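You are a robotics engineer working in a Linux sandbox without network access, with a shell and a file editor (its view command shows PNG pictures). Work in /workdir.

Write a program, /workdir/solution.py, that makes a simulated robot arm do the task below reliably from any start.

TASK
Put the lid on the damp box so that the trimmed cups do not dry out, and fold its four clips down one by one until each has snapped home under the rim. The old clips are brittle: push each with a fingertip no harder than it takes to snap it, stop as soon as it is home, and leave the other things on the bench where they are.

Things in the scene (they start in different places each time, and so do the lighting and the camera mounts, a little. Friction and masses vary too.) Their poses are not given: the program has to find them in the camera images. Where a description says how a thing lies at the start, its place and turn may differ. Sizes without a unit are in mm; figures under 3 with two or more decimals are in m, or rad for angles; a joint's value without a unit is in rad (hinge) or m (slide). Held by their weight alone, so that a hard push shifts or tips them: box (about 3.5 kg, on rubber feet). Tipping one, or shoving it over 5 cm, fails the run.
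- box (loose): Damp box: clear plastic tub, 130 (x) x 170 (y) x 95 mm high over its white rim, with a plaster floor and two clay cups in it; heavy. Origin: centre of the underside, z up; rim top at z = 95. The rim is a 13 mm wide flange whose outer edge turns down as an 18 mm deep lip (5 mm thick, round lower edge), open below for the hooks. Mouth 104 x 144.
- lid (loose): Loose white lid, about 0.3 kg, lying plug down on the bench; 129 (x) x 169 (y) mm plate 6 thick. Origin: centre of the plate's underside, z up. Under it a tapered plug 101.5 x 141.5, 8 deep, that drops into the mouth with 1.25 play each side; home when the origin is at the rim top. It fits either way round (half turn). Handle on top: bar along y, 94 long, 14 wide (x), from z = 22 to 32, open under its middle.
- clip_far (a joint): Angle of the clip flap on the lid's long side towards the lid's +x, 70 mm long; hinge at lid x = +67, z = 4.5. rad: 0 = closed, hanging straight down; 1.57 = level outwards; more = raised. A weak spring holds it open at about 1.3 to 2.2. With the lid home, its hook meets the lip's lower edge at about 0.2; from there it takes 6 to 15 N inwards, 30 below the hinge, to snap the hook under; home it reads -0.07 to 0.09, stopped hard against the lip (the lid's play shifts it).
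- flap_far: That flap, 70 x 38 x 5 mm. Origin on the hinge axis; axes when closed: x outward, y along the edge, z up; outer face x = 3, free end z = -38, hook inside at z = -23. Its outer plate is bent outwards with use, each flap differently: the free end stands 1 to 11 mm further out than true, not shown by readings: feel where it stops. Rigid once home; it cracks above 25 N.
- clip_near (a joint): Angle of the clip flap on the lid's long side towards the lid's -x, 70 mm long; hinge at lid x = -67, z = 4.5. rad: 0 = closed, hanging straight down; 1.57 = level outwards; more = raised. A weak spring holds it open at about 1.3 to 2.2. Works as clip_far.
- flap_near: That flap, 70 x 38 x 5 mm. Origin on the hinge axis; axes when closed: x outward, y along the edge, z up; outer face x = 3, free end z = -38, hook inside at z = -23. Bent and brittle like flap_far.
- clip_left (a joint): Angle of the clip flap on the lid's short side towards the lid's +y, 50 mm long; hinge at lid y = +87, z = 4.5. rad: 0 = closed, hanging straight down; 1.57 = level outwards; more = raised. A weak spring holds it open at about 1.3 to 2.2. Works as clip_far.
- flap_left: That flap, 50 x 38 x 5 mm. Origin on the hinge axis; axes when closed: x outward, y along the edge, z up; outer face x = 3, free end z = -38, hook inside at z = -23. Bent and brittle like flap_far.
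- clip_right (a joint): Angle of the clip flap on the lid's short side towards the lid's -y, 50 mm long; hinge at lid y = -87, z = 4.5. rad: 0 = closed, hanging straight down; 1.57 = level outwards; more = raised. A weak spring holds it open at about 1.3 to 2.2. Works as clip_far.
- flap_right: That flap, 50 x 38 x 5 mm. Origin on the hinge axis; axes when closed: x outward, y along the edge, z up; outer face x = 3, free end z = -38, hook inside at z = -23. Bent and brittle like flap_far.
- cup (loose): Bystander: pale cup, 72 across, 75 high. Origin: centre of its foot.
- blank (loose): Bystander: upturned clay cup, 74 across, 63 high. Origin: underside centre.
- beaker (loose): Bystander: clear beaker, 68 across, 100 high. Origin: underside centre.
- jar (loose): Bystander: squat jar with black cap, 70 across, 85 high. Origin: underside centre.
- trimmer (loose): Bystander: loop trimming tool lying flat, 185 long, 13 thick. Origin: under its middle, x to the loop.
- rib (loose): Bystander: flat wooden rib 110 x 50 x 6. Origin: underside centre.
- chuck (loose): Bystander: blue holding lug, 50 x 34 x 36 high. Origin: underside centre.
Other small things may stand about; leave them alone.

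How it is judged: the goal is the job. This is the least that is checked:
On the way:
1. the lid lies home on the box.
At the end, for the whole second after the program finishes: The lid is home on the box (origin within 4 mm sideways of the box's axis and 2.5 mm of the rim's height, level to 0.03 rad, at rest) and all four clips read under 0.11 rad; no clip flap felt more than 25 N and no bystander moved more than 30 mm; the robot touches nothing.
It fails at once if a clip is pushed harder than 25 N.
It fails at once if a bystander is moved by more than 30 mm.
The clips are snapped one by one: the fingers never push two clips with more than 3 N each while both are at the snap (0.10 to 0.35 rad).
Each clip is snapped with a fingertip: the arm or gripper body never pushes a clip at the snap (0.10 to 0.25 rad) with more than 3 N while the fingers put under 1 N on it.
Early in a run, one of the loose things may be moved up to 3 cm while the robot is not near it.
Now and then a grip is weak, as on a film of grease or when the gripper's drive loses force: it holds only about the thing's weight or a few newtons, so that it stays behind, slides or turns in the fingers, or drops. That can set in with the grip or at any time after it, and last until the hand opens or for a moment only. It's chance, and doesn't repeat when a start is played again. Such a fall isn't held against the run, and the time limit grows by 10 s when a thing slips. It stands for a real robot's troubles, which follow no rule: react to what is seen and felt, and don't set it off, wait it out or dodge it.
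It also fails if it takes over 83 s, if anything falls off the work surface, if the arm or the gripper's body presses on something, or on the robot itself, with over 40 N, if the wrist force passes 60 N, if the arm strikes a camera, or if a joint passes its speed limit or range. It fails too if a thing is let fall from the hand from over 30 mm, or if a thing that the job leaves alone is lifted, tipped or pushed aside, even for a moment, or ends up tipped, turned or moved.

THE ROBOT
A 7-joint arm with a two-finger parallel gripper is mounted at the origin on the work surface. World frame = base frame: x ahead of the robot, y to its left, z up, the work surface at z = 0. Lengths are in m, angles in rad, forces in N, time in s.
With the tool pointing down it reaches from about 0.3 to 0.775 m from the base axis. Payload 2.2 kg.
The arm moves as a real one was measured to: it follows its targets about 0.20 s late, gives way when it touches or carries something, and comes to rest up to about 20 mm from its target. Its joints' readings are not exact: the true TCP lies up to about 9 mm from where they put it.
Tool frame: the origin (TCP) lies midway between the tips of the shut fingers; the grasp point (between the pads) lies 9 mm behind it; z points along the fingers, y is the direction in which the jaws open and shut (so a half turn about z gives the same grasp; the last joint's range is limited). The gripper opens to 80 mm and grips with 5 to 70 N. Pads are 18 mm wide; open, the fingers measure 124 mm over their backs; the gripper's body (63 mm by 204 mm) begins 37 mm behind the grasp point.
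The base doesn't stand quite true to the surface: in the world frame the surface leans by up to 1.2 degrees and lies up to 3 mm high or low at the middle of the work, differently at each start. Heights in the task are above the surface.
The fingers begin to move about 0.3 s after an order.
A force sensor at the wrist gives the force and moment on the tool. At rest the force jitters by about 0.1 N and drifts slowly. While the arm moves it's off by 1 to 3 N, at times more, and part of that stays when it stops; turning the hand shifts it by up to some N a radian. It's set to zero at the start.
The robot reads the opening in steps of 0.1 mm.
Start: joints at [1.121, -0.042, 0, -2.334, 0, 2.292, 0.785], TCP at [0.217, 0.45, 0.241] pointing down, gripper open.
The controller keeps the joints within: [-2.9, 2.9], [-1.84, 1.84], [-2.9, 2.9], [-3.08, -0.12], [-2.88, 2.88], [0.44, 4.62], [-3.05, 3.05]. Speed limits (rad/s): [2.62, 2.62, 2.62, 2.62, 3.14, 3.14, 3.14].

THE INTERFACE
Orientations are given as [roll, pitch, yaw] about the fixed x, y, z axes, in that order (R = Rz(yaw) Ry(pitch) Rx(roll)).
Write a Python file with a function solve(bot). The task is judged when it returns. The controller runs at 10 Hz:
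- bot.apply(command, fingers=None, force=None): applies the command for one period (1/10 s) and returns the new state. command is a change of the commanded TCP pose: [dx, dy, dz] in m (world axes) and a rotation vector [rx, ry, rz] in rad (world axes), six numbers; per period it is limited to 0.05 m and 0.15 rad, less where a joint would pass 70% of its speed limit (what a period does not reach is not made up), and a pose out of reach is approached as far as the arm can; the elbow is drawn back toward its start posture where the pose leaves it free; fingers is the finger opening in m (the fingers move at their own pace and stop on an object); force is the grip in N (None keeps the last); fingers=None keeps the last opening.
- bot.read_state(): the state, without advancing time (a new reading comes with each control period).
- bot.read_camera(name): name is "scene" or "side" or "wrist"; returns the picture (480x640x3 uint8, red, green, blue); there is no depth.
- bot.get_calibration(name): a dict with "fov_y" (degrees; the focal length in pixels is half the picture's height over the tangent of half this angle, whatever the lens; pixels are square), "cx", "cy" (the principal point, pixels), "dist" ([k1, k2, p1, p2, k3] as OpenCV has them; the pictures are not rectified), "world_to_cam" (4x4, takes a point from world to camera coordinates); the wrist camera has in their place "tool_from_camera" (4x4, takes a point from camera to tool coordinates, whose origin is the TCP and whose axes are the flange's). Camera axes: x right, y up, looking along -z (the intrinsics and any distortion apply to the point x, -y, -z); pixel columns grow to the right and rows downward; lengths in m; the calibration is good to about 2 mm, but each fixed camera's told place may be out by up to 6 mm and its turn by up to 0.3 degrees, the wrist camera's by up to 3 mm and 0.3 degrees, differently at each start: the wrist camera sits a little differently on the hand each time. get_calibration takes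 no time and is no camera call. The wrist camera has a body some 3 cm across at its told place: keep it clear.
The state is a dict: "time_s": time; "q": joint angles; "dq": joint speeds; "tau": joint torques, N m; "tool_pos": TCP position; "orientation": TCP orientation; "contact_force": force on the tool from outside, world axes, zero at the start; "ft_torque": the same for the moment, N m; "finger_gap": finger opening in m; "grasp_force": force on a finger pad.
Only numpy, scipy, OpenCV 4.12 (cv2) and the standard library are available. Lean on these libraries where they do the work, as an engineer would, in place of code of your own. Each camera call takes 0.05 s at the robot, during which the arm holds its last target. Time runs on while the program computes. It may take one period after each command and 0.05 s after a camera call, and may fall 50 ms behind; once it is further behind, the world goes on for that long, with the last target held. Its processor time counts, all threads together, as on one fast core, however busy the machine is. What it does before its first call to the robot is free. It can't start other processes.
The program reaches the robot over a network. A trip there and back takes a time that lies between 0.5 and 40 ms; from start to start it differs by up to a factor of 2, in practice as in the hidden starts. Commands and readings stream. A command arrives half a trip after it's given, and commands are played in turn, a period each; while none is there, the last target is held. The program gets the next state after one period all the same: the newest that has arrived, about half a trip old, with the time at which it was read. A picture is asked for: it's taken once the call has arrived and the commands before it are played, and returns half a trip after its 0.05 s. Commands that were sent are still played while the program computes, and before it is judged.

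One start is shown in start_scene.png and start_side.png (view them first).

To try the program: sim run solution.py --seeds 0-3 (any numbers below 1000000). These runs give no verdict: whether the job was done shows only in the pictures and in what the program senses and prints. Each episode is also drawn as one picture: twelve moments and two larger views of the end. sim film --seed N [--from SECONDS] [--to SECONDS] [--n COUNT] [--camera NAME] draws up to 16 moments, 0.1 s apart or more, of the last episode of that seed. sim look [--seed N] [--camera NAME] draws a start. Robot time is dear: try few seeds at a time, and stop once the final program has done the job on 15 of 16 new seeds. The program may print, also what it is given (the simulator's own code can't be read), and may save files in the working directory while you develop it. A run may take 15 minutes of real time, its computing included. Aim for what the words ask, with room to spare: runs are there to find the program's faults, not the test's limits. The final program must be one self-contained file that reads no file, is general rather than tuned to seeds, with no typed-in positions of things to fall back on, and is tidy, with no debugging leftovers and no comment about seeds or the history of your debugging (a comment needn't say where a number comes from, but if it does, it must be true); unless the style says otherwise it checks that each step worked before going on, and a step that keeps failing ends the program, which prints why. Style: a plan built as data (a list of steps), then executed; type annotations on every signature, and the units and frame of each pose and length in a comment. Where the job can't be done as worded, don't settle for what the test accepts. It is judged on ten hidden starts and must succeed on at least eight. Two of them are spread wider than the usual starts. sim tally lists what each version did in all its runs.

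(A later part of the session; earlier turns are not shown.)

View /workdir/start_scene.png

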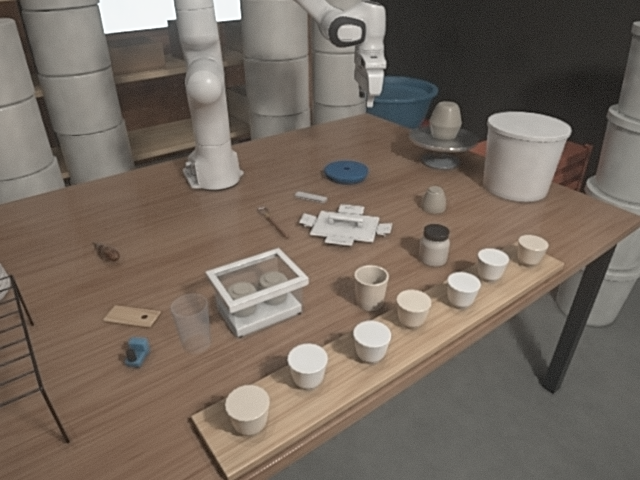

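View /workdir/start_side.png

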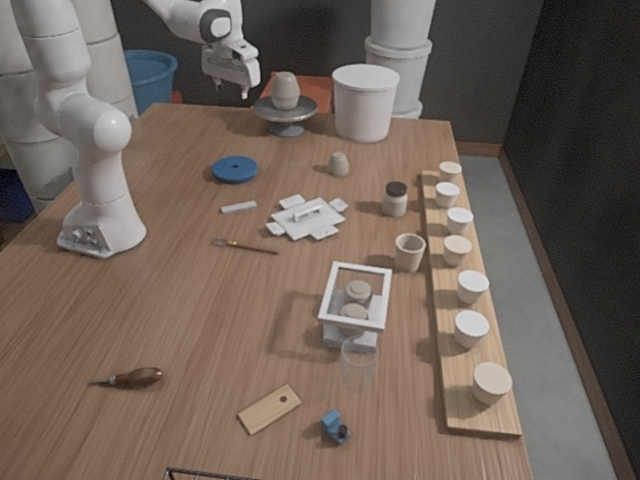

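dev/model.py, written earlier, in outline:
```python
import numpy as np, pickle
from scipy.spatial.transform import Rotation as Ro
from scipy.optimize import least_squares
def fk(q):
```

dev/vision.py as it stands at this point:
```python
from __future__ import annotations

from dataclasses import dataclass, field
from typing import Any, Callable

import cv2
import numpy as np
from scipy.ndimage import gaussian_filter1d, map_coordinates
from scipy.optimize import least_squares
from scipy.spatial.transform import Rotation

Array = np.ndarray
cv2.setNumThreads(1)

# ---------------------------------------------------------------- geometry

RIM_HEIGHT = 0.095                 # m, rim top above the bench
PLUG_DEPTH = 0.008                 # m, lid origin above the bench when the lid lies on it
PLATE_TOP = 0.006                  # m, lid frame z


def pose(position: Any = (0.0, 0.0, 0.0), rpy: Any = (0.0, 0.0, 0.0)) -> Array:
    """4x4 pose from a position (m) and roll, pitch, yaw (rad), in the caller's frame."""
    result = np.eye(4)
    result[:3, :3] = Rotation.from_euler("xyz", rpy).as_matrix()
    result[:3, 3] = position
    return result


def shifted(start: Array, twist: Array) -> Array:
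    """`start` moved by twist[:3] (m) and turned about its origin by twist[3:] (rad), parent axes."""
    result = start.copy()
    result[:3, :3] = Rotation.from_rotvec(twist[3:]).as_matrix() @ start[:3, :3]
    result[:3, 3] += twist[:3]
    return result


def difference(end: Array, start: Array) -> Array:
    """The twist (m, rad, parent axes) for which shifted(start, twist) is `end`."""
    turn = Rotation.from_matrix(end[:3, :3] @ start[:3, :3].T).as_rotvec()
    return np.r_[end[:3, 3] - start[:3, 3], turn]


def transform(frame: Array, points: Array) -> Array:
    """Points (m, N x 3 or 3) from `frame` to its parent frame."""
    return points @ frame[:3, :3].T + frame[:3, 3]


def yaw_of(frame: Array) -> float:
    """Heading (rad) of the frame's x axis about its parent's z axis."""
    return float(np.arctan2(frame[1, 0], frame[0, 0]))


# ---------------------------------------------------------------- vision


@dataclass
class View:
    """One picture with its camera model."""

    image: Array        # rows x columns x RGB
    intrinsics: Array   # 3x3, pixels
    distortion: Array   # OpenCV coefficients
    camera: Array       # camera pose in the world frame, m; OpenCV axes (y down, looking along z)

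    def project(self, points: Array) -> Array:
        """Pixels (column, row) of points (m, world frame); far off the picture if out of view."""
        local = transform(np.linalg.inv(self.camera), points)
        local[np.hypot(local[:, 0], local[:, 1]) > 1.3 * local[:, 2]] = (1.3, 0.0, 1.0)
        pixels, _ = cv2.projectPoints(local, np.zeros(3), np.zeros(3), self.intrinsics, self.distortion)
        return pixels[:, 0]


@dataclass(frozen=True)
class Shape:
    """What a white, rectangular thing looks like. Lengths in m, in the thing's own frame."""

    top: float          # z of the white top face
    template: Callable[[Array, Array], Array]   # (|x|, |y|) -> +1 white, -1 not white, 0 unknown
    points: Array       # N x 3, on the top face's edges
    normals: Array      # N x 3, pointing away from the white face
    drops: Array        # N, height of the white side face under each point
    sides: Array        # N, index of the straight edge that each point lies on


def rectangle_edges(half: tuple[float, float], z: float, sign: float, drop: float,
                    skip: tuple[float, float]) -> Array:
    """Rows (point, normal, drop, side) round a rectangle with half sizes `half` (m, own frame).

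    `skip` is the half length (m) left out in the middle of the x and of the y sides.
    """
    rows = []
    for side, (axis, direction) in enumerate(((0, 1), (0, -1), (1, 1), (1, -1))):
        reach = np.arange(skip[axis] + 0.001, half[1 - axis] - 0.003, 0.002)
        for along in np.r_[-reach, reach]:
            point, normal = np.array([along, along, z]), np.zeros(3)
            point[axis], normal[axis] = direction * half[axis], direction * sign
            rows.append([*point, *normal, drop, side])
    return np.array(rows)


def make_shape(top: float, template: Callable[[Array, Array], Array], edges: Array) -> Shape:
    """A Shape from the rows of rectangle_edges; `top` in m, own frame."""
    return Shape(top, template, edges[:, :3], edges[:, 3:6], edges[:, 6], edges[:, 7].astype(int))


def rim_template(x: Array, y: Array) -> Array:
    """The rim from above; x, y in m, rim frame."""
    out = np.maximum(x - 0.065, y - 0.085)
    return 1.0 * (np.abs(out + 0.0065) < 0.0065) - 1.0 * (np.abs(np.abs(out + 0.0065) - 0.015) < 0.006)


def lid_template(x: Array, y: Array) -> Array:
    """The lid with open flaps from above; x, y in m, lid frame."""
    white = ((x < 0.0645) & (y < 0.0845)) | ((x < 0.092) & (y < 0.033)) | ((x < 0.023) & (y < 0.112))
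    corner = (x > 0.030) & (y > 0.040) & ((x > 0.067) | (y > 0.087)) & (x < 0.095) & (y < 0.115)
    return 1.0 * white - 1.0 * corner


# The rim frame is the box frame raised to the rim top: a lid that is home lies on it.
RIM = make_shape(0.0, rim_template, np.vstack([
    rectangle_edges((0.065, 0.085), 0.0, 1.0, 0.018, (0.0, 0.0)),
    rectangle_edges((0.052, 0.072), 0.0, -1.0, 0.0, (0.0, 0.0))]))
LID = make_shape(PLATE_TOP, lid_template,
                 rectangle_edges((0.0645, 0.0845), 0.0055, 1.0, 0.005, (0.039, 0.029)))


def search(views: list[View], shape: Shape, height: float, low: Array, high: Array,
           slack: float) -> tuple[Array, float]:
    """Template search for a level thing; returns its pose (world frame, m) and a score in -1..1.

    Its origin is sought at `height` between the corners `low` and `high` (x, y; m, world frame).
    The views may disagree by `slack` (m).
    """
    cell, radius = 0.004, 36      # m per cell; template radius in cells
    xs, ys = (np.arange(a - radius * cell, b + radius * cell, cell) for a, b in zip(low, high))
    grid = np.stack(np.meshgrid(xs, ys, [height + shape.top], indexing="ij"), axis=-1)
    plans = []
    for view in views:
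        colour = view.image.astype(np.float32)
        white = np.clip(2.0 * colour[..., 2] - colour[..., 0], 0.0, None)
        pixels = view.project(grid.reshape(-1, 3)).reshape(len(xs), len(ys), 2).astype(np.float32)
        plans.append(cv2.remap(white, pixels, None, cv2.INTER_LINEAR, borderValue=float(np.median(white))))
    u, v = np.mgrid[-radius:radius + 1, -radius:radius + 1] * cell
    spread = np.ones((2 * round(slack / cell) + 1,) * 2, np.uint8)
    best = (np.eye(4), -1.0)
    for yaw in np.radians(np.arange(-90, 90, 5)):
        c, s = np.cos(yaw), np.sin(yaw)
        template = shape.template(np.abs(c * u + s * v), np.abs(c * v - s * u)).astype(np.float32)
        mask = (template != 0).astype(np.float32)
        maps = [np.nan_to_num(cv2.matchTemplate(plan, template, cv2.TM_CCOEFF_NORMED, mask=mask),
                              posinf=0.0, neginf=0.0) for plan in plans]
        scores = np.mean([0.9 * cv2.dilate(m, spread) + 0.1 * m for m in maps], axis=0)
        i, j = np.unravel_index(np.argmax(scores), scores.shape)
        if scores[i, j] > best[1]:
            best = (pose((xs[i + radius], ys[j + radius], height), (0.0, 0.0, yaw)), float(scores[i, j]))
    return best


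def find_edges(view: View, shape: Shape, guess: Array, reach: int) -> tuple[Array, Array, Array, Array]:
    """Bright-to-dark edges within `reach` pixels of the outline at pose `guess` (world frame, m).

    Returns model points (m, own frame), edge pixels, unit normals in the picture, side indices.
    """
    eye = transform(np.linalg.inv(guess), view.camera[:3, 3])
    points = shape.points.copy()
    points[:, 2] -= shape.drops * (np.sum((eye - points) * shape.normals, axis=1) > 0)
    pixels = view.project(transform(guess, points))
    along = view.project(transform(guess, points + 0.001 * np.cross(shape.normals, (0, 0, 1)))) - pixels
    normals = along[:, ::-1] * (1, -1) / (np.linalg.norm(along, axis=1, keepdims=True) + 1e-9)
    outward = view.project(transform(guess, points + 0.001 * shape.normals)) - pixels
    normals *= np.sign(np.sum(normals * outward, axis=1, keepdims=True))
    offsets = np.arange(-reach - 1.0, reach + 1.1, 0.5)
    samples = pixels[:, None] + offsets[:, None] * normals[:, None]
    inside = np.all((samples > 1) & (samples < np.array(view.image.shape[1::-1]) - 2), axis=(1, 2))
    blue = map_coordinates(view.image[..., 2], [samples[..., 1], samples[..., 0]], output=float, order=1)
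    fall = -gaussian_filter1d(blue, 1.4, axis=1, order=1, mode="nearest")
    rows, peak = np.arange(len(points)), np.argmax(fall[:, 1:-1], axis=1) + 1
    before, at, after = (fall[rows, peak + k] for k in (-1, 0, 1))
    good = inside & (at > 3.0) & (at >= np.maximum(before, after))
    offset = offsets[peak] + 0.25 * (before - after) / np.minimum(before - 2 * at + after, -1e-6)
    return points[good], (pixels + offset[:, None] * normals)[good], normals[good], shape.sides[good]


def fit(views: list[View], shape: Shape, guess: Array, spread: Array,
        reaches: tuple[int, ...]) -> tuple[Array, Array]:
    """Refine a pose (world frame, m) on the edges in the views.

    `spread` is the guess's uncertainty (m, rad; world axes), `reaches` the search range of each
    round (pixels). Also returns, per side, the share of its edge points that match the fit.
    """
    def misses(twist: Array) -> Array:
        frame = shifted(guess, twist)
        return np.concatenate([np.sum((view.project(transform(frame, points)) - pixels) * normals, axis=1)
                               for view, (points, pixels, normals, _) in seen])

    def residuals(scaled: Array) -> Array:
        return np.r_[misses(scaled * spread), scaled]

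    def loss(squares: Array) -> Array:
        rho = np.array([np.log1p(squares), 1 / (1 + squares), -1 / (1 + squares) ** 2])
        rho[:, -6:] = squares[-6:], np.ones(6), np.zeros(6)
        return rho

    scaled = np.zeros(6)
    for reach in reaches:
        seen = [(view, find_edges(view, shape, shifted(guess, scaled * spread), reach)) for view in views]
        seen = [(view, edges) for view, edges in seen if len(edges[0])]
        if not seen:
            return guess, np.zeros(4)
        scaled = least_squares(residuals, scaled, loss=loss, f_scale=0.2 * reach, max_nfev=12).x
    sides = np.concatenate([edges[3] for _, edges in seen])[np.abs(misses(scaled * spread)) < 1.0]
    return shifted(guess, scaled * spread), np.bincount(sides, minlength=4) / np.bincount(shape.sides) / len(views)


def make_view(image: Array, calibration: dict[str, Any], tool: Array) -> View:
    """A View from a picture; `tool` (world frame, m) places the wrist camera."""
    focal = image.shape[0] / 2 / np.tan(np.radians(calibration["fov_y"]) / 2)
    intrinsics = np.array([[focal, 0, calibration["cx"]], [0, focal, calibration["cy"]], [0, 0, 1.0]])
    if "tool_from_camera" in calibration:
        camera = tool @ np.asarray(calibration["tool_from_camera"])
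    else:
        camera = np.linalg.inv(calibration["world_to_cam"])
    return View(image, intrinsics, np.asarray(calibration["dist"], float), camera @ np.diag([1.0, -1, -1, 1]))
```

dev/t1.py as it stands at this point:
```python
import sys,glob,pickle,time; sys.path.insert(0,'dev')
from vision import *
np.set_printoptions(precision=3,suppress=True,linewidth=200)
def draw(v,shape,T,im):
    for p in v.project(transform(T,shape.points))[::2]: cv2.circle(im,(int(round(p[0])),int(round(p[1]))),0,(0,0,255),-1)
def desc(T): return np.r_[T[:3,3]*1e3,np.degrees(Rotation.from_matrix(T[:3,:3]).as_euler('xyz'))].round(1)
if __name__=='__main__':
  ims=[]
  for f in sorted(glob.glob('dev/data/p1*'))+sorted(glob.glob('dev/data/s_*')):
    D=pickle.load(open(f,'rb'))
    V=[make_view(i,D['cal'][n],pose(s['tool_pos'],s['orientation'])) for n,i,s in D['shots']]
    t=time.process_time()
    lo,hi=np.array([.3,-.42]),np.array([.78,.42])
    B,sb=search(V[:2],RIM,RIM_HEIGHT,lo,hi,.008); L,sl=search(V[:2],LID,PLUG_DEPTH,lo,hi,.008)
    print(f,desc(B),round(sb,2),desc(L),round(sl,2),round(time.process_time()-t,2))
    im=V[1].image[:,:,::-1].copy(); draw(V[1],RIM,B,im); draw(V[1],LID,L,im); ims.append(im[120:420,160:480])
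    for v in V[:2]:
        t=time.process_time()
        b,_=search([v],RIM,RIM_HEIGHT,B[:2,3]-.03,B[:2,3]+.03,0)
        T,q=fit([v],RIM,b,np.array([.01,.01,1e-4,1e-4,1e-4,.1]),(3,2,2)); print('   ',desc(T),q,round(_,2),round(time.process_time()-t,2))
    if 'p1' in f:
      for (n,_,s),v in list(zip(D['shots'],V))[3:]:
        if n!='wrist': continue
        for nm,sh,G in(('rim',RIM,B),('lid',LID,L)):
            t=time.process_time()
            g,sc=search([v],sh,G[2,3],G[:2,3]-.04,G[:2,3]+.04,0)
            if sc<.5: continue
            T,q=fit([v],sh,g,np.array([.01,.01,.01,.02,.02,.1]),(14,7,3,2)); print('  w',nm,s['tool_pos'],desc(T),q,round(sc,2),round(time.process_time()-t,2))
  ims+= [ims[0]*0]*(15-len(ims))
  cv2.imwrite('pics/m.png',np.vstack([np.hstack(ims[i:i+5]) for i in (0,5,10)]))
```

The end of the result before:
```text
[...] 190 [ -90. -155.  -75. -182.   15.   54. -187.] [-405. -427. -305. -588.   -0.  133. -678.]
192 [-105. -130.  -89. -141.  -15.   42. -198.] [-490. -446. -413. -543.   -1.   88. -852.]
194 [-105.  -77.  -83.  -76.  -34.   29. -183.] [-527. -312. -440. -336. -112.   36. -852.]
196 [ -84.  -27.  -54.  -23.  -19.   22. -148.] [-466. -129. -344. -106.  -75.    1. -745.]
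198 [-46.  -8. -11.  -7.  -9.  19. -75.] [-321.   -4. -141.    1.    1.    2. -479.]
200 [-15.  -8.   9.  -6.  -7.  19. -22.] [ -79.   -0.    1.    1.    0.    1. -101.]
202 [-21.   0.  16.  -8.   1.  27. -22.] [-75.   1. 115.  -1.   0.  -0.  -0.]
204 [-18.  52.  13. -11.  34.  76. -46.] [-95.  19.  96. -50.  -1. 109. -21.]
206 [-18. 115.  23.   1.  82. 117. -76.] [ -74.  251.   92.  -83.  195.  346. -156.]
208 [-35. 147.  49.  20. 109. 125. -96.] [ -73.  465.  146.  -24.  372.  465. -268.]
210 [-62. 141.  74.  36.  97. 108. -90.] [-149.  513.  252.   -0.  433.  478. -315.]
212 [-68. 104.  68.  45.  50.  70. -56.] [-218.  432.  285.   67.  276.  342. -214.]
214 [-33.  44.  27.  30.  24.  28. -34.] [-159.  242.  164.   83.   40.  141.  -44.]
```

```bash
cd /workdir; cat > dev/fitm.py <<'E'
import sys; sys.path.insert(0,'dev')
from model import *
L=pickle.load(open('dev/data/p3.pkl','rb'))[:-50]
Q=np.array([s['q'] for d,s in L])
def ik2(q,d,k,m):
    T,J=fk(q); p=T[:3,3]+d[:3]; R=Ro.from_rotvec(d[3:]).as_matrix()@T[:3,:3]
    n=k*(np.eye(7)-np.linalg.pinv(J)@J)@((Q0-q)*m)
    q=q+n
    for i in range(2):
        T,J=fk(q); q=q+np.linalg.pinv(J)@np.r_[p-T[:3,3],Ro.from_matrix(R@T[:3,:3].T).as_rotvec()]
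    return q
def targets(k,m):
    q=Q[0].copy();QD=[]
    for d,s in L: q=ik2(q,d,k,m); QD.append(q)
    return np.array(QD)
def simj(QD,b,tv,w,delay):
    dt=.005; q=Q[0].copy(); v=np.zeros(7); out=[]
    t=np.arange(len(QD)*20)*dt
    U=np.array([np.interp(t-delay,np.arange(len(QD)+1)*.1,np.r_[Q[0,j],QD[:,j]]) for j in range(7)]).T
    for i in range(len(t)):
        # w*a + tv*v + b*sign(v) = u-q
        x=w*v/dt+U[i]-q; v=np.sign(x)*np.maximum(np.abs(x)-b,0)/(w/dt+tv); q=q+v*dt
        if i%20==18: out.append(q)
    return np.array(out)
if __name__=='__main__':
  for m in ([1]*7,[0,0,1,0,0,0,0],[0,1,1,1,1,1,0]):
    for k in (.03,.05,.1,.2):
        QD=targets(k,np.array(m)); print(m,k,np.abs(simj(QD,.01,.15,.005,.03)-Q).mean(0))
E
python3 dev/fitm.py
```

```text
[1, 1, 1, 1, 1, 1, 1] 0.03 [0.3414 0.0193 0.3438 0.0141 0.0867 0.0106 0.0637]
[1, 1, 1, 1, 1, 1, 1] 0.05 [0.322  0.0184 0.3243 0.014  0.0824 0.0107 0.0615]
[1, 1, 1, 1, 1, 1, 1] 0.1 [0.3061 0.0179 0.3098 0.0139 0.0792 0.0106 0.06  ]
[1, 1, 1, 1, 1, 1, 1] 0.2 [0.2983 0.0176 0.3024 0.0139 0.0771 0.0105 0.0586]
[0, 0, 1, 0, 0, 0, 0] 0.03 [0.1282 0.0142 0.1294 0.0135 0.0314 0.0121 0.0285]
[0, 0, 1, 0, 0, 0, 0] 0.05 [0.0497 0.0138 0.0519 0.0134 0.0153 0.0124 0.0211]
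[0, 0, 1, 0, 0, 0, 0] 0.1 [0.0273 0.0136 0.0257 0.0133 0.0116 0.0127 0.019 ]
[0, 0, 1, 0, 0, 0, 0] 0.2 [0.0684 0.0135 0.0669 0.0133 0.0185 0.0129 0.023 ]
[0, 1, 1, 1, 1, 1, 0] 0.03 [0.1156 0.0141 0.1168 0.0135 0.0285 0.0122 0.0272]
[0, 1, 1, 1, 1, 1, 0] 0.05 [0.0405 0.0137 0.0428 0.0134 0.0138 0.0125 0.0206]
[0, 1, 1, 1, 1, 1, 0] 0.1 [0.0317 0.0136 0.0303 0.0133 0.0127 0.0128 0.0196]
[0, 1, 1, 1, 1, 1, 0] 0.2 [0.0707 0.0135 0.0694 0.0133 0.0194 0.0129 0.0235]
```

```bash
cd /workdir; cat > dev/fitm2.py <<'E'
import sys; sys.path.insert(0,'dev')
from fitm import *
from functools import lru_cache
tg=lru_cache(None)(lambda k:targets(k,np.array([0,0,1,0,0,0,0])))
def res(x): return (simj(tg(x[0]),x[2:9],x[9:16],np.abs(x[16:23]),x[1])-Q).ravel()
x=np.r_[.08,.03,[.01]*7,[.15]*7,[.003]*7]
r=least_squares(res,x,x_scale=x,diff_step=1e-2,max_nfev=15,loss='soft_l1',f_scale=.005); x=r.x
print(x[:2],x[2:9],x[9:16],x[16:],np.abs(r.fun.reshape(-1,7)).mean(0),sep='\n'); np.save('dev/data/joint.npy',x)
E
time python3 dev/fitm2.py
```

```text
[0.0734 0.099 ]
[0.016  0.0133 0.0093 0.0162 0.0223 0.0229 0.0194]
[0.0663 0.1901 0.1003 0.1731 0.0803 0.1155 0.1179]
[0.0037 0.0081 0.0106 0.0057 0.0069 0.0054 0.0022]
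[0.0046 0.0071 0.008  0.006  0.0053 0.0022 0.0075]

real	0m18.511s
user	0m22.771s
sys	0m0.072s
```

```bash
cd /workdir; cat > dev/fitm3.py <<'E'
import sys; sys.path.insert(0,'dev')
from fitm import *
from functools import lru_cache
tg=lru_cache(None)(lambda k:targets(k,np.array([0,0,1,0,0,0,0])))
JJ=np.array([fk(q)[1] for q in Q]); 
def simc(X):
    # X: batch x params
    B=len(X); dt=.005; N=len(Q); t=np.arange(N*20)*dt
    U=np.array([[np.interp(t-x[1],np.arange(N+1)*.1,np.r_[Q[0,j],tg(x[0])[:,j]]) for j in range(7)] for x in X]).transpose(2,0,1)
    q=np.tile(Q[0],(B,1)); v=q*0; out=[]; E=np.eye(7)
    for i in range(N*20):
        if i%20==0:
            J=JJ[i//20]; A=J[:3].T@J[:3]; R=J[3:].T@J[3:]
            g=lambda a:X[:,a,None,None]
            K=g(2)*A+g(3)*R+X[:,6:13,None]*E; Dm=g(4)*A+g(5)*R+X[:,13:20,None]*E; M=g(34)*A+X[:,27:34,None]*E
            H=M/dt+Dm; Hd=np.einsum('bii->bi',H); F=X[:,20:27]
        r=np.einsum('bij,bj->bi',K,U[i]-q)+np.einsum('bij,bj->bi',M,v)/dt
        v=v.copy()
        for it in range(2):
          for j in range(7):
            x=r[:,j]-(H[:,j]*v).sum(1)+Hd[:,j]*v[:,j]; v[:,j]=np.sign(x)*np.maximum(np.abs(x)-F[:,j],0)/Hd[:,j]
        q=q+v*dt
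        if i%20==18: out.append(q)
    return np.array(out).transpose(1,0,2)
x0=np.r_[.075,.03,400,15,37,2,[40,30,50,25,35,25,10],[4,6,5,5,3,2,1],[1,1.5,1,1.2,.8,.6,.4],[.6,.8,.6,.6,.2,.2,.15],2.5]
def R(Z): 
    r=(simc(x0*np.exp(Z))-Q); r2=np.einsum('nij,bnj->bni',JJ[:,:3],r)*3
    return np.hstack([r.reshape(len(Z),-1),r2.reshape(len(Z),-1),Z*.02])
def jac(z): r=R(np.vstack([z,z+.02*np.eye(len(z))])); return ((r[1:]-r[0])/.02).T
if __name__=='__main__':
  print(np.abs(simc(x0[None])[0]-Q).mean(0))
  r=least_squares(lambda z:R(z[None])[0],x0*0,jac,max_nfev=20,loss='soft_l1',f_scale=.005); x=x0*np.exp(r.x)
  print(x[:6],x[6:13],x[13:20],x[20:27],x[27:],np.abs(simc(x[None])[0]-Q).mean(0),sep='\n'); np.save('dev/data/joint.npy',x)
E
time python3 dev/fitm3.py
```

```text
[0.0067 0.0109 0.0068 0.0066 0.006  0.0065 0.0223]
[  0.0764   0.0541 207.572    5.6527  18.903    0.9844]
[24.9603 28.1784 50.1954 13.7246 30.9001 72.3309 10.0142]
[ 5.6292  6.602   8.4702  4.7797  3.2073 11.1966  1.4957]
[0.5498 0.6396 0.8276 0.3927 0.7406 1.5482 0.3565]
[0.4289 0.884  0.5508 0.1603 0.2407 0.7432 0.1238 2.4426]
[0.0026 0.0046 0.0029 0.002  0.0042 0.0022 0.0054]

real	0m37.879s
user	0m43.641s
sys	0m0.180s
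```

```bash
cd /workdir; cat > dev/fake.py <<'E'
import sys; sys.path.insert(0,'dev')
from model import *
from vision import pose,shifted,difference
X=np.load('dev/data/joint.npy')
def ik2(q,d,k):
    T,J=fk(q); p=T[:3,3]+d[:3]; R=Ro.from_rotvec(d[3:]).as_matrix()@T[:3,:3]
    q=q+k*(np.eye(7)-np.linalg.pinv(J)@J)@((Q0-q)*np.eye(7)[2])
    for i in range(2):
        T,J=fk(q); q=q+np.linalg.pinv(J)@np.r_[p-T[:3,3],Ro.from_matrix(R@T[:3,:3].T).as_rotvec()]
    return q
class Fake:
    def __init__(s): s.q=Q0.copy(); s.v=s.q*0; s.u=[s.q.copy()]*3
    def apply(s,d):
        s.u.append(ik2(s.u[-1],d,X[0])); J=fk(s.q)[1]; A=J[:3].T@J[:3]; R=J[3:].T@J[3:]; dt=.005
        K=X[2]*A+X[3]*R+np.diag(X[6:13]); M=X[34]*A+np.diag(X[27:34]); H=M/dt+X[4]*A+X[5]*R+np.diag(X[13:20]); F=X[20:27]
        for i in range(20):
            a=(i*dt-X[1])/.1; u=s.u[-2]+a*((s.u[-1]-s.u[-2]) if a>0 else (s.u[-2]-s.u[-3]))
            r=K@(u-s.q)+M@s.v/dt
            for it in range(2):
                for j in range(7):
                    x=r[j]-H[j]@s.v+H[j,j]*s.v[j]; s.v[j]=np.sign(x)*max(abs(x)-F[j],0)/H[j,j]
            s.q=s.q+s.v*dt
B=np.array([.012,.013,.008,.014,.02,.02,.02])
def trial(seed,g,relay,eps,pend,bleed):
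    rs=np.random.RandomState(seed); f=Fake(); ref=[fk(Q0)[0]]*4; off=np.zeros(6); I=np.zeros(6); cs=[np.zeros(6)]*4
    def step(T,fine):
        nonlocal off,I
        Tm,J=fk(f.q); e=.7*difference(ref[-3],Tm)+.3*difference(ref[-4],Tm)
        if fine:
            c=g*(e-pend*sum(cs[-3:])); I=I+c; cs.append(c)
            Jp=np.linalg.pinv(J); dq=Jp@(e+difference(T,ref[-3]))
            new=I+J@(relay*B*np.clip(dq/eps,-1,1))
        else: I=I*bleed; new=I; cs.append(I*0)
        f.apply(difference(T,ref[-1])+new-off); off=new; ref.append(T)
    def go(T,n,fine):
        T0=ref[-1]; d=difference(T,T0)
        for u in np.linspace(0,1,n+1)[1:]: step(shifted(T0,d*(3*u*u-2*u**3)),fine)
    out=[]
    for k in range(3):
        p=np.array([rs.uniform(.42,.68),rs.uniform(0,.3)*(-1)**k,.18]); T=pose(p,(np.pi,0,rs.uniform(1,2)))
        go(T,18,False); go(T,2,False); T=shifted(T,np.r_[0,0,-.04,0,0,0]); go(T,8,True); E=[]
        for i in range(16):
            step(T,True); e=difference(T,fk(f.q)[0]); E.append(np.hypot(*e[:2])+.07*abs(e[5])+.5*abs(e[2]))
        out.append(E)
    return np.array(out)*1e3
if __name__=='__main__':
  for a in [(0,0,1,0,.8),(.15,0,1,0,.8),(.25,0,1,0,.8),(.5,0,1,1,.8),(.1,.5,.004,0,.8),(.1,.8,.004,0,.8),(.1,.8,.008,0,.8),(.05,.8,.008,0,.8),(.15,.6,.008,0,.8),(.1,1,.012,0,.8),(.2,.6,.008,1,.8)]:
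    E=np.vstack([trial(s,*a) for s in range(5)]); print(a,E.mean(0)[1::3].round(1),E.max(0)[1::3].round(1))
E
time python3 dev/fake.py
```

```text
(0, 0, 1, 0, 0.8) [5.9 5.1 5.  4.9 4.9] [8.  7.2 7.1 7.1 7.1]
(0.15, 0, 1, 0, 0.8) [3.9 1.9 2.8 2.9 2.6] [6.3 3.1 4.  4.4 3.9]
(0.25, 0, 1, 0, 0.8) [3.5 3.9 4.3 3.1 2.9] [7.2 6.  6.5 4.2 4.6]
(0.5, 0, 1, 1, 0.8) [2.3 2.2 2.5 2.5 2.1] [4.7 3.3 3.7 3.9 3.8]
(0.1, 0.5, 0.004, 0, 0.8) [4.6 2.2 2.9 2.9 2.9] [6.  3.5 4.5 4.6 4.9]
(0.1, 0.8, 0.004, 0, 0.8) [5.  5.1 3.1 3.5 3.4] [7.1 9.2 5.4 7.3 6. ]
(0.1, 0.8, 0.008, 0, 0.8) [4.3 4.6 1.7 1.1 0.9] [5.7 6.5 2.6 1.9 1.8]
(0.05, 0.8, 0.008, 0, 0.8) [4.  3.8 1.2 1.2 0.9] [5.3 5.5 1.9 1.8 1.9]
(0.15, 0.6, 0.008, 0, 0.8) [3.7 3.5 3.7 2.1 1.6] [4.7 5.9 5.8 3.1 2.9]
(0.1, 1, 0.012, 0, 0.8) [3.6 5.  1.6 1.1 1.3] [5.  8.2 2.2 1.8 2.4]
(0.2, 0.6, 0.008, 1, 0.8) [3.5 3.3 2.9 1.8 1.6] [4.3 5.4 4.1 2.8 2.8]

real	0m23.877s
user	0m24.285s
sys	0m0.152s
```

```bash
cd /workdir; cat > dev/fake2.py <<'E'
import sys; sys.path.insert(0,'dev')
from fake import *
def trial(seed,g,kp,lim,lag,lead):
    rs=np.random.RandomState(seed); f=Fake(); ref=[fk(Q0)[0]]*5; off=np.zeros(6); I=np.zeros(6); Lm=np.array([1,1,1,3,3,3])*lim
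    def step(T,fine):
        nonlocal off,I
        Tm,J=fk(f.q); n=int(lag); a=lag-n; e=(1-a)*difference(ref[-1-n],Tm)+a*difference(ref[-2-n],Tm)
        if fine:
            I=I+g*np.clip(e,-Lm,Lm); new=I+np.clip(kp*e+lead*difference(T,ref[-1]),-Lm,Lm)
        else: I=I*.8; new=I
        f.apply(difference(T,ref[-1])+new-off); off=new; ref.append(T)
    def go(T,n,fine):
        T0=ref[-1]; d=difference(T,T0)
        for u in np.linspace(0,1,n+1)[1:]: step(shifted(T0,d*(3*u*u-2*u**3)),fine)
    out=[]
    for k in range(3):
        p=np.array([rs.uniform(.42,.68),rs.uniform(0,.3)*(-1)**k,.18]); T=pose(p,(np.pi,0,rs.uniform(1,2)))
        go(T,18,False); go(T,2,False); T=shifted(T,np.r_[0,0,-.04,0,0,0]); go(T,8,True); E=[]
        for i in range(16):
            step(T,True); e=difference(T,fk(f.q)[0]); E.append(np.hypot(*e[:2])+.07*abs(e[5])+.5*abs(e[2]))
        out.append(E)
    return np.array(out)*1e3
for a in [(.1,1,.008,2.3,0),(.1,1.5,.008,2.3,0),(.2,1,.008,2.3,0),(.2,1.5,.008,2.3,0),(.2,1.5,.008,2.8,0),(.15,2,.006,2.3,0),(.15,2,.006,2.8,0),(.15,1.5,.008,2,1),(.15,1.5,.008,1.5,1),(.3,1.5,.008,2.3,0),(.2,2.5,.006,2.3,0)]:
    E=np.vstack([trial(s,*a) for s in range(5)]); print(a,E.mean(0)[1::3].round(1),E.max(0)[1::3].round(1))
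E
time python3 dev/fake2.py
```

```text
(0.1, 1, 0.008, 2.3, 0) [3.8 2.8 2.6 1.8 1.5] [5.9 5.1 4.3 2.9 2.5]
(0.1, 1.5, 0.008, 2.3, 0) [6.9 6.  5.3 3.8 2.7] [10.6  9.6  9.4  7.2  6.9]
(0.2, 1, 0.008, 2.3, 0) [4.8 3.6 3.  1.6 1.7] [7.1 5.8 4.7 2.9 2.5]
(0.2, 1.5, 0.008, 2.3, 0) [7.8 6.6 4.8 2.7 2.4] [11.8 10.7  9.3  5.8  4.5]
(0.2, 1.5, 0.008, 2.8, 0) [8.4 6.9 5.5 3.1 2.6] [13.6 11.8  8.8  5.1  4.6]
(0.15, 2, 0.006, 2.3, 0) [7.6 6.3 5.3 3.4 2.9] [10.6  9.6  8.7  6.1  5.2]
(0.15, 2, 0.006, 2.8, 0) [7.9 6.7 5.7 3.7 3.2] [11.9 10.2  8.3  6.6  7.8]
(0.15, 1.5, 0.008, 2, 1) [7.2 6.1 5.2 3.1 2. ] [11.8 10.6  9.4  6.4  4.7]
(0.15, 1.5, 0.008, 1.5, 1) [7.2 6.2 5.  3.1 2.1] [11.5 10.  10.1  7.   5.4]
(0.3, 1.5, 0.008, 2.3, 0) [8.7 6.8 4.3 3.3 5.1] [13.3 11.5  7.8  6.3  7.3]
(0.2, 2.5, 0.006, 2.3, 0) [8.5 6.7 5.2 4.2 4.3] [11.4 10.5  9.3  7.2  7.2]

real	0m25.361s
user	0m25.859s
sys	0m0.088s
```

```bash
cd /workdir; python3 - <<'E'
s=open('dev/vision.py').read()
a=s.index('def search('); b=s.index('def find_edges')
s=s[:a]+'''def search(views: list[View], shape: Shape, height: float, low: Array, high: Array,
           slack: int) -> tuple[Array, float]:
    """Template search for a level thing; returns its pose (world frame, m) and a score in -1..1.

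    Its origin is sought at `height` between the corners `low` and `high` (x, y; m, world frame).
    The views may disagree by `slack` cells.
    """
    corner = low - CELL * TEMPLATE_RADIUS
    rows, columns = np.ceil((high - low) / CELL).astype(int) + 2 * TEMPLATE_RADIUS + 1
    world_from_cell = np.array([[0, CELL, corner[0]], [CELL, 0, corner[1]],
                                [0, 0, height + shape.top], [0, 0, 1]])
    plans = []
    for view in views:
        cell_from_ray = np.linalg.inv(np.linalg.inv(view.camera)[:3] @ world_from_cell)
        maps = cv2.initUndistortRectifyMap(view.intrinsics, view.distortion, cell_from_ray, np.eye(3),
                                           (columns, rows), cv2.CV_32FC1)
        colour = cv2.remap(view.image, *maps, cv2.INTER_LINEAR).astype(np.float32)
        plans.append(np.clip(2 * colour[..., 2] - colour[..., 0], 0, None))
    kernel = np.ones((2 * slack + 1,) * 2, np.uint8)
    best = (np.eye(4), -1.0)
    for yaw, template in zip(SEARCH_YAWS, shape.templates):
        matches = [cv2.matchTemplate(plan, template, cv2.TM_CCOEFF_NORMED) for plan in plans]
        scores = np.mean([0.9 * cv2.dilate(match, kernel) + 0.1 * match for match in matches], axis=0)
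        _, score, _, (column, row) = cv2.minMaxLoc(scores)
        if score > best[1]:
            best = pose((*(low + CELL * np.array([row, column])), height), (0, 0, yaw)), score
    return best


'''+s[b:]
s=s.replace('''@dataclass
class View''','''CELL = 0.005                       # m, cell of the top views in which things are sought
TEMPLATE_RADIUS = 24               # cells
SEARCH_YAWS = np.radians(np.arange(-90.0, 90.0, 7.5))


@dataclass
class View''')
s=s.replace('''    template: Callable[[Array, Array], Array]   # (|x|, |y|) -> +1 white, -1 not white, 0 unknown
''','''    templates: list[Array]   # top view per search yaw: +1 white, -1 not white, 0 unknown
''')
s=s.replace('''    return Shape(top, template, edges''','''    u, v = CELL * (np.indices((2 * TEMPLATE_RADIUS + 1,) * 2) - TEMPLATE_RADIUS)
    templates = [template(np.abs(c * u + s * v), np.abs(c * v - s * u)).astype(np.float32)
                 for c, s in zip(np.cos(SEARCH_YAWS), np.sin(SEARCH_YAWS))]
    return Shape(top, templates, edges''')
a=s.index('    return points[good], (pixels'); b=s.index('def make_view')
s=s[:a]+'''    found = cv2.undistortPoints((pixels + offset[:, None] * normals)[:, None], view.intrinsics, view.distortion)
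    return points[good], found[good, 0], normals[good], shape.sides[good]


def fit(view: View, shape: Shape, guess: Array, spread: Array, reaches: tuple[int, ...]) -> tuple[Array, Array]:
    """Refine a pose (world frame, m) on the edges in a view.

    `spread` is the guess's uncertainty (m, rad; world axes), `reaches` the search range of each
    round (pixels). Also returns, per side, the share of its edge points that match the fit.
    """
    camera_from_world = np.linalg.inv(view.camera)

    def residuals(scaled: Array) -> Array:
        local = transform(camera_from_world @ shifted(guess, scaled * spread), points)
        misses = view.intrinsics[0, 0] * np.sum((local[:, :2] / local[:, 2:] - rays) * normals, axis=1)
        return np.r_[misses, scaled]

    def loss(squares: Array) -> Array:
        """Cauchy loss on the edges, plain squares on the prior."""
        rho = np.array([np.log1p(squares), 1 / (1 + squares), -1 / (1 + squares) ** 2])
        rho[:, -6:] = squares[-6:], np.ones(6), np.zeros(6)
        return rho

    estimate = np.zeros(6)
    for reach in reaches:
        points, rays, normals, sides = find_edges(view, shape, shifted(guess, estimate * spread), reach)
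        estimate = least_squares(residuals, estimate, loss=loss, f_scale=0.25 * reach, ftol=1e-3, max_nfev=12).x
    matched = sides[np.abs(residuals(estimate)[:-6]) < 1.0]
    return shifted(guess, estimate * spread), np.bincount(matched, minlength=4) / np.bincount(shape.sides)


'''+s[b:]
s=s.replace("Returns model points (m, own frame), edge pixels, unit","Returns model points (m, own frame), edge rays (camera x/z, y/z), unit")
s=s.replace("rectangle_edges((0.0645, 0.0845), 0.0055, 1.0, 0.005, (0.039, 0.029))","rectangle_edges((0.0645, 0.0845), 0.0055, 1.0, 0.005, (0.039, 0.029))")
open('dev/vision.py','w').write(s)
t=open('dev/t1.py').read().replace("lo,hi,.008","lo,hi,2").replace("fit([v]","fit(v")
open('dev/t1.py','w').write(t)
E
OMP_NUM_THREADS=1 python3 dev/t1.py
```

```text
dev/data/p1_0.pkl [500. 190.  95.   0.   0. -15.] 0.25 [ 475.  -140.     8.     0.     0.   -67.5] 0.8 0.12
    [489.8 200.3  95.    0.    0.  -16.4] [1.    0.8   1.    0.018] 0.25 0.12
    [507.5 186.3  95.    0.    0.  -17. ] [0.953 0.92  0.936 0.609] 0.29 0.12
  w lid [ 0.477 -0.146  0.297] [ 491.4 -142.8   12.2    0.1   -0.1  -66. ] [1. 1. 1. 1.] 0.8 0.13
  w lid [ 0.477 -0.148  0.199] [ 492.2 -140.6   12.     0.1   -0.   -65.8] [1. 1. 1. 1.] 0.8 0.13
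  w lid [ 0.477 -0.148  0.199] [ 492.9 -142.3   11.7   -0.2    0.1  -65.8] [1. 1. 1. 1.] 0.79 0.13
  w lid [ 0.477 -0.147  0.199] [ 493.3 -139.2   11.9    0.4   -0.3  -65.8] [1. 1. 1. 1.] 0.79 0.13
dev/data/p1_1.pkl [ 470. -285.   95.    0.    0.   15.] 0.36 [625.  120.    8.    0.    0.  -82.5] 0.78 0.11
    [ 469.7 -282.9   95.    -0.     0.    15.1] [0.7   1.    0.755 1.   ] 0.38 0.12
    [ 468.  -283.5   95.    -0.     0.    15.3] [0.993 1.    0.564 0.927] 0.34 0.12
  w lid [0.476 0.169 0.297] [602.2 140.5   7.3   0.   -0.2   7.5] [0.  0.5 0.  0.5] 0.54 0.14
  w lid [ 0.477 -0.147  0.199] [584.2  91.1   9.4   0.2   0.  -55.3] [0.    0.214 0.031 0.   ] 0.56 0.14
dev/data/s_301034.pkl [580.  100.   95.    0.    0.    7.5] 0.34 [ 595.  -145.     8.     0.     0.    82.5] 0.78 0.12
    [587.1 101.4  95.   -0.   -0.    9.5] [1.    0.673 0.909 0.536] 0.3 0.12
    [572.  102.5  95.   -0.    0.    9.6] [1.    1.    0.945 0.645] 0.41 0.12
dev/data/s_305069.pkl [520.  65.  95.   0.   0. -15.] 0.28 [ 485.  -180.     8.     0.     0.     7.5] 0.82 0.12
    [518.8  62.7  95.   -0.   -0.  -15.9] [1.    0.6   1.    0.627] 0.26 0.12
    [518.7  72.2  95.   -0.   -0.  -16.4] [0.913 0.807 0.936 0.718] 0.32 0.12
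dev/data/s_311648.pkl [ 535.  -130.    95.     0.     0.    -7.5] 0.26 [470.  305.    8.    0.    0.  -22.5] 0.79 0.12
    [ 540.8 -128.6   95.    -0.    -0.   -11.4] [0.993 0.46  0.827 0.8  ] 0.27 0.12
    [ 528.2 -119.8   95.    -0.    -0.   -10.5] [0.687 1.    0.664 0.909] 0.3 0.12
dev/data/s_314571.pkl [ 560.  -215.    95.     0.     0.    -7.5] 0.4 [540. 140.   8.   0.   0. -15.] 0.81 0.1
    [ 563.7 -216.9   95.    -0.    -0.    -8.3] [1.    0.96  1.    0.473] 0.36 0.1
    [ 559.9 -214.3   95.     0.     0.    -7.8] [1.    1.    1.    0.673] 0.45 0.09
dev/data/s_317404.pkl [460. 170.  95.   0.   0. -15.] 0.28 [ 535.  -230.     8.     0.     0.    37.5] 0.78 0.13
    [453.8 171.6  95.    0.    0.  -12.6] [1.    1.    1.    0.336] 0.27 0.12
    [462.6 168.7  95.    0.   -0.  -13.7] [0.947 0.56  1.    0.682] 0.32 0.12
dev/data/s_317649.pkl [ 545. -210.   95.    0.    0.    0.] 0.33 [485.  215.    8.    0.    0.  -82.5] 0.8 0.11
    [ 545.7 -210.2   95.    -0.    -0.     4. ] [0.887 0.42  1.    0.445] 0.29 0.13
    [ 542.8 -211.    95.    -0.    -0.     2.8] [0.973 0.987 0.764 0.536] 0.39 0.12
dev/data/s_324034.pkl [575. 275.  95.   0.   0. -15.] 0.29 [515. -70.   8.   0.   0. -30.] 0.8 0.12
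    [564.1 281.1  95.    0.    0.  -15.1] [1.    0.987 1.    0.436] 0.27 0.12
    [573.8 274.9  95.   -0.    0.  -14.9] [0.967 1.    0.964 0.573] 0.33 0.12
dev/data/s_330754.pkl [ 460.  -135.    95.     0.     0.    -7.5] 0.31 [540.  300.    8.    0.    0.    7.5] 0.77 0.12
    [ 463.  -132.8   95.     0.    -0.    -6.3] [1.    0.98  0.891 0.6  ] 0.3 0.12
    [ 459.6 -129.7   95.     0.     0.    -7. ] [0.613 0.973 0.982 0.9  ] 0.33 0.12
dev/data/s_331476.pkl [ 610.  -170.    95.     0.     0.    -7.5] 0.39 [525.  165.    8.    0.    0.   67.5] 0.78 0.1
    [ 609.4 -166.8   95.     0.    -0.    -8.5] [1.    0.833 1.    0.373] 0.32 0.1
    [ 610.2 -169.7   95.     0.     0.    -8.8] [0.987 1.    0.945 0.591] 0.47 0.11
dev/data/s_335493.pkl [470.   90.   95.    0.    0.   -7.5] 0.32 [635.  -90.    8.    0.    0.   -7.5] 0.8 0.1
    [463.2  89.8  95.    0.    0.   -4. ] [1.    0.92  1.    0.509] 0.3 0.11
    [471.9  94.8  95.    0.    0.   -4.6] [0.653 1.    1.    0.673] 0.35 0.1
dev/data/s_345085.pkl [ 440.  -210.    95.     0.     0.     7.5] 0.32 [500.  190.    8.    0.    0.   52.5] 0.79 0.1
    [ 437.7 -209.2   95.    -0.     0.     9.2] [1.    1.    1.    0.991] 0.27 0.1
    [ 442.5 -209.7   95.    -0.     0.     9.8] [1.    1.    0.627 0.845] 0.36 0.12
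dev/data/s_354686.pkl [665.  35.  95.   0.   0. -15.] 0.36 [ 570.  -220.     8.     0.     0.   -67.5] 0.8 0.12
    [667.5  32.6  95.    0.    0.  -12.1] [1.    1.    1.    0.473] 0.31 0.12
    [665.2  38.8  95.    0.    0.  -11.8] [0.933 1.    0.927 0.691] 0.4 0.13
```

```bash
cd /workdir; cp dev/vision.py dev/vision_a.py; python3 - <<'E'
s=open('dev/vision.py').read()
s=s.replace("matches = [cv2.matchTemplate(plan, template, cv2.TM_CCOEFF_NORMED) for plan in plans]","matches = [correlation(plan, template) for plan in plans]")
s=s.replace("def search(",'''def correlation(plan: Array, template: Array) -> Array:
    """Normalised correlation over the template's known cells; featureless places score low."""
    known = np.abs(template) / np.abs(template).sum()
    centred = template - np.sum(known * template)
    mean, square, product = (cv2.matchTemplate(image, weights, cv2.TM_CCORR) for image, weights in
                             ((plan, known), (plan * plan, known), (plan, known * centred)))
    return product / np.sqrt(np.sum(known * centred ** 2) * (square - mean ** 2 + 20.0 ** 2))


def search(''')
open('dev/vision.py','w').write(s)
E
cat > dev/t2.py <<'E'
import sys,glob,pickle,time,importlib; sys.path.insert(0,'dev')
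import numpy as np
for m in('vision_a','vision'):
  v=importlib.import_module(m); print(m)
  for f in sorted(glob.glob('dev/data/p1*'))+sorted(glob.glob('dev/data/s_*')):
    D=pickle.load(open(f,'rb'))
    V=[v.make_view(i,D['cal'][n],None) for n,i,s in D['shots'][:2]]
    lo,hi=np.array([.3,-.45]),np.array([.78,.45]); o=[]
    for sh,h in((v.RIM,.095),(v.LID,.008)):
        t=time.process_time();B,s=v.search(V,sh,h,lo,hi,2);t=time.process_time()-t; y=B[1,3]
        o+=[s,max(v.search(V,sh,h,lo,np.array([.78,y-.06]),2)[1],v.search(V,sh,h,np.array([.3,y+.06]),hi,2)[1])]
    print(np.round(o,2),round(t,2))
E
OMP_NUM_THREADS=1 python3 dev/t2.py
```

```text
vision_a
[0.25 0.12 0.8  0.51] 0.07
[0.36 0.18 0.78 0.54] 0.06
[0.34 0.14 0.78 0.47] 0.06
[0.28 0.14 0.82 0.56] 0.04
[0.26 0.13 0.79 0.6 ] 0.04
[0.4  0.13 0.81 0.59] 0.04
[0.28 0.12 0.78 0.53] 0.05
[0.33 0.16 0.8  0.56] 0.04
[0.29 0.12 0.8  0.48] 0.04
[0.31 0.14 0.77 0.59] 0.04
[0.39 0.13 0.78 0.56] 0.04
[0.32 0.13 0.8  0.51] 0.04
[0.32 0.14 0.79 0.58] 0.05
[0.36 0.15 0.8  0.49] 0.05
vision
[0.62 0.2  0.88 0.5 ] 0.08
[0.74 0.33 0.86 0.54] 0.08
[0.66 0.27 0.85 0.45] 0.08
[0.66 0.21 0.9  0.55] 0.07
[0.61 0.22 0.85 0.59] 0.1
[0.76 0.26 0.9  0.59] 0.07
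[0.64 0.21 0.86 0.54] 0.07
[0.73 0.28 0.88 0.54] 0.07
[0.66 0.22 0.87 0.46] 0.08
[0.71 0.25 0.87 0.6 ] 0.08
[0.74 0.29 0.86 0.54] 0.07
[0.7  0.26 0.88 0.49] 0.1
[0.69 0.27 0.86 0.56] 0.08
[0.71 0.28 0.88 0.48] 0.08
```

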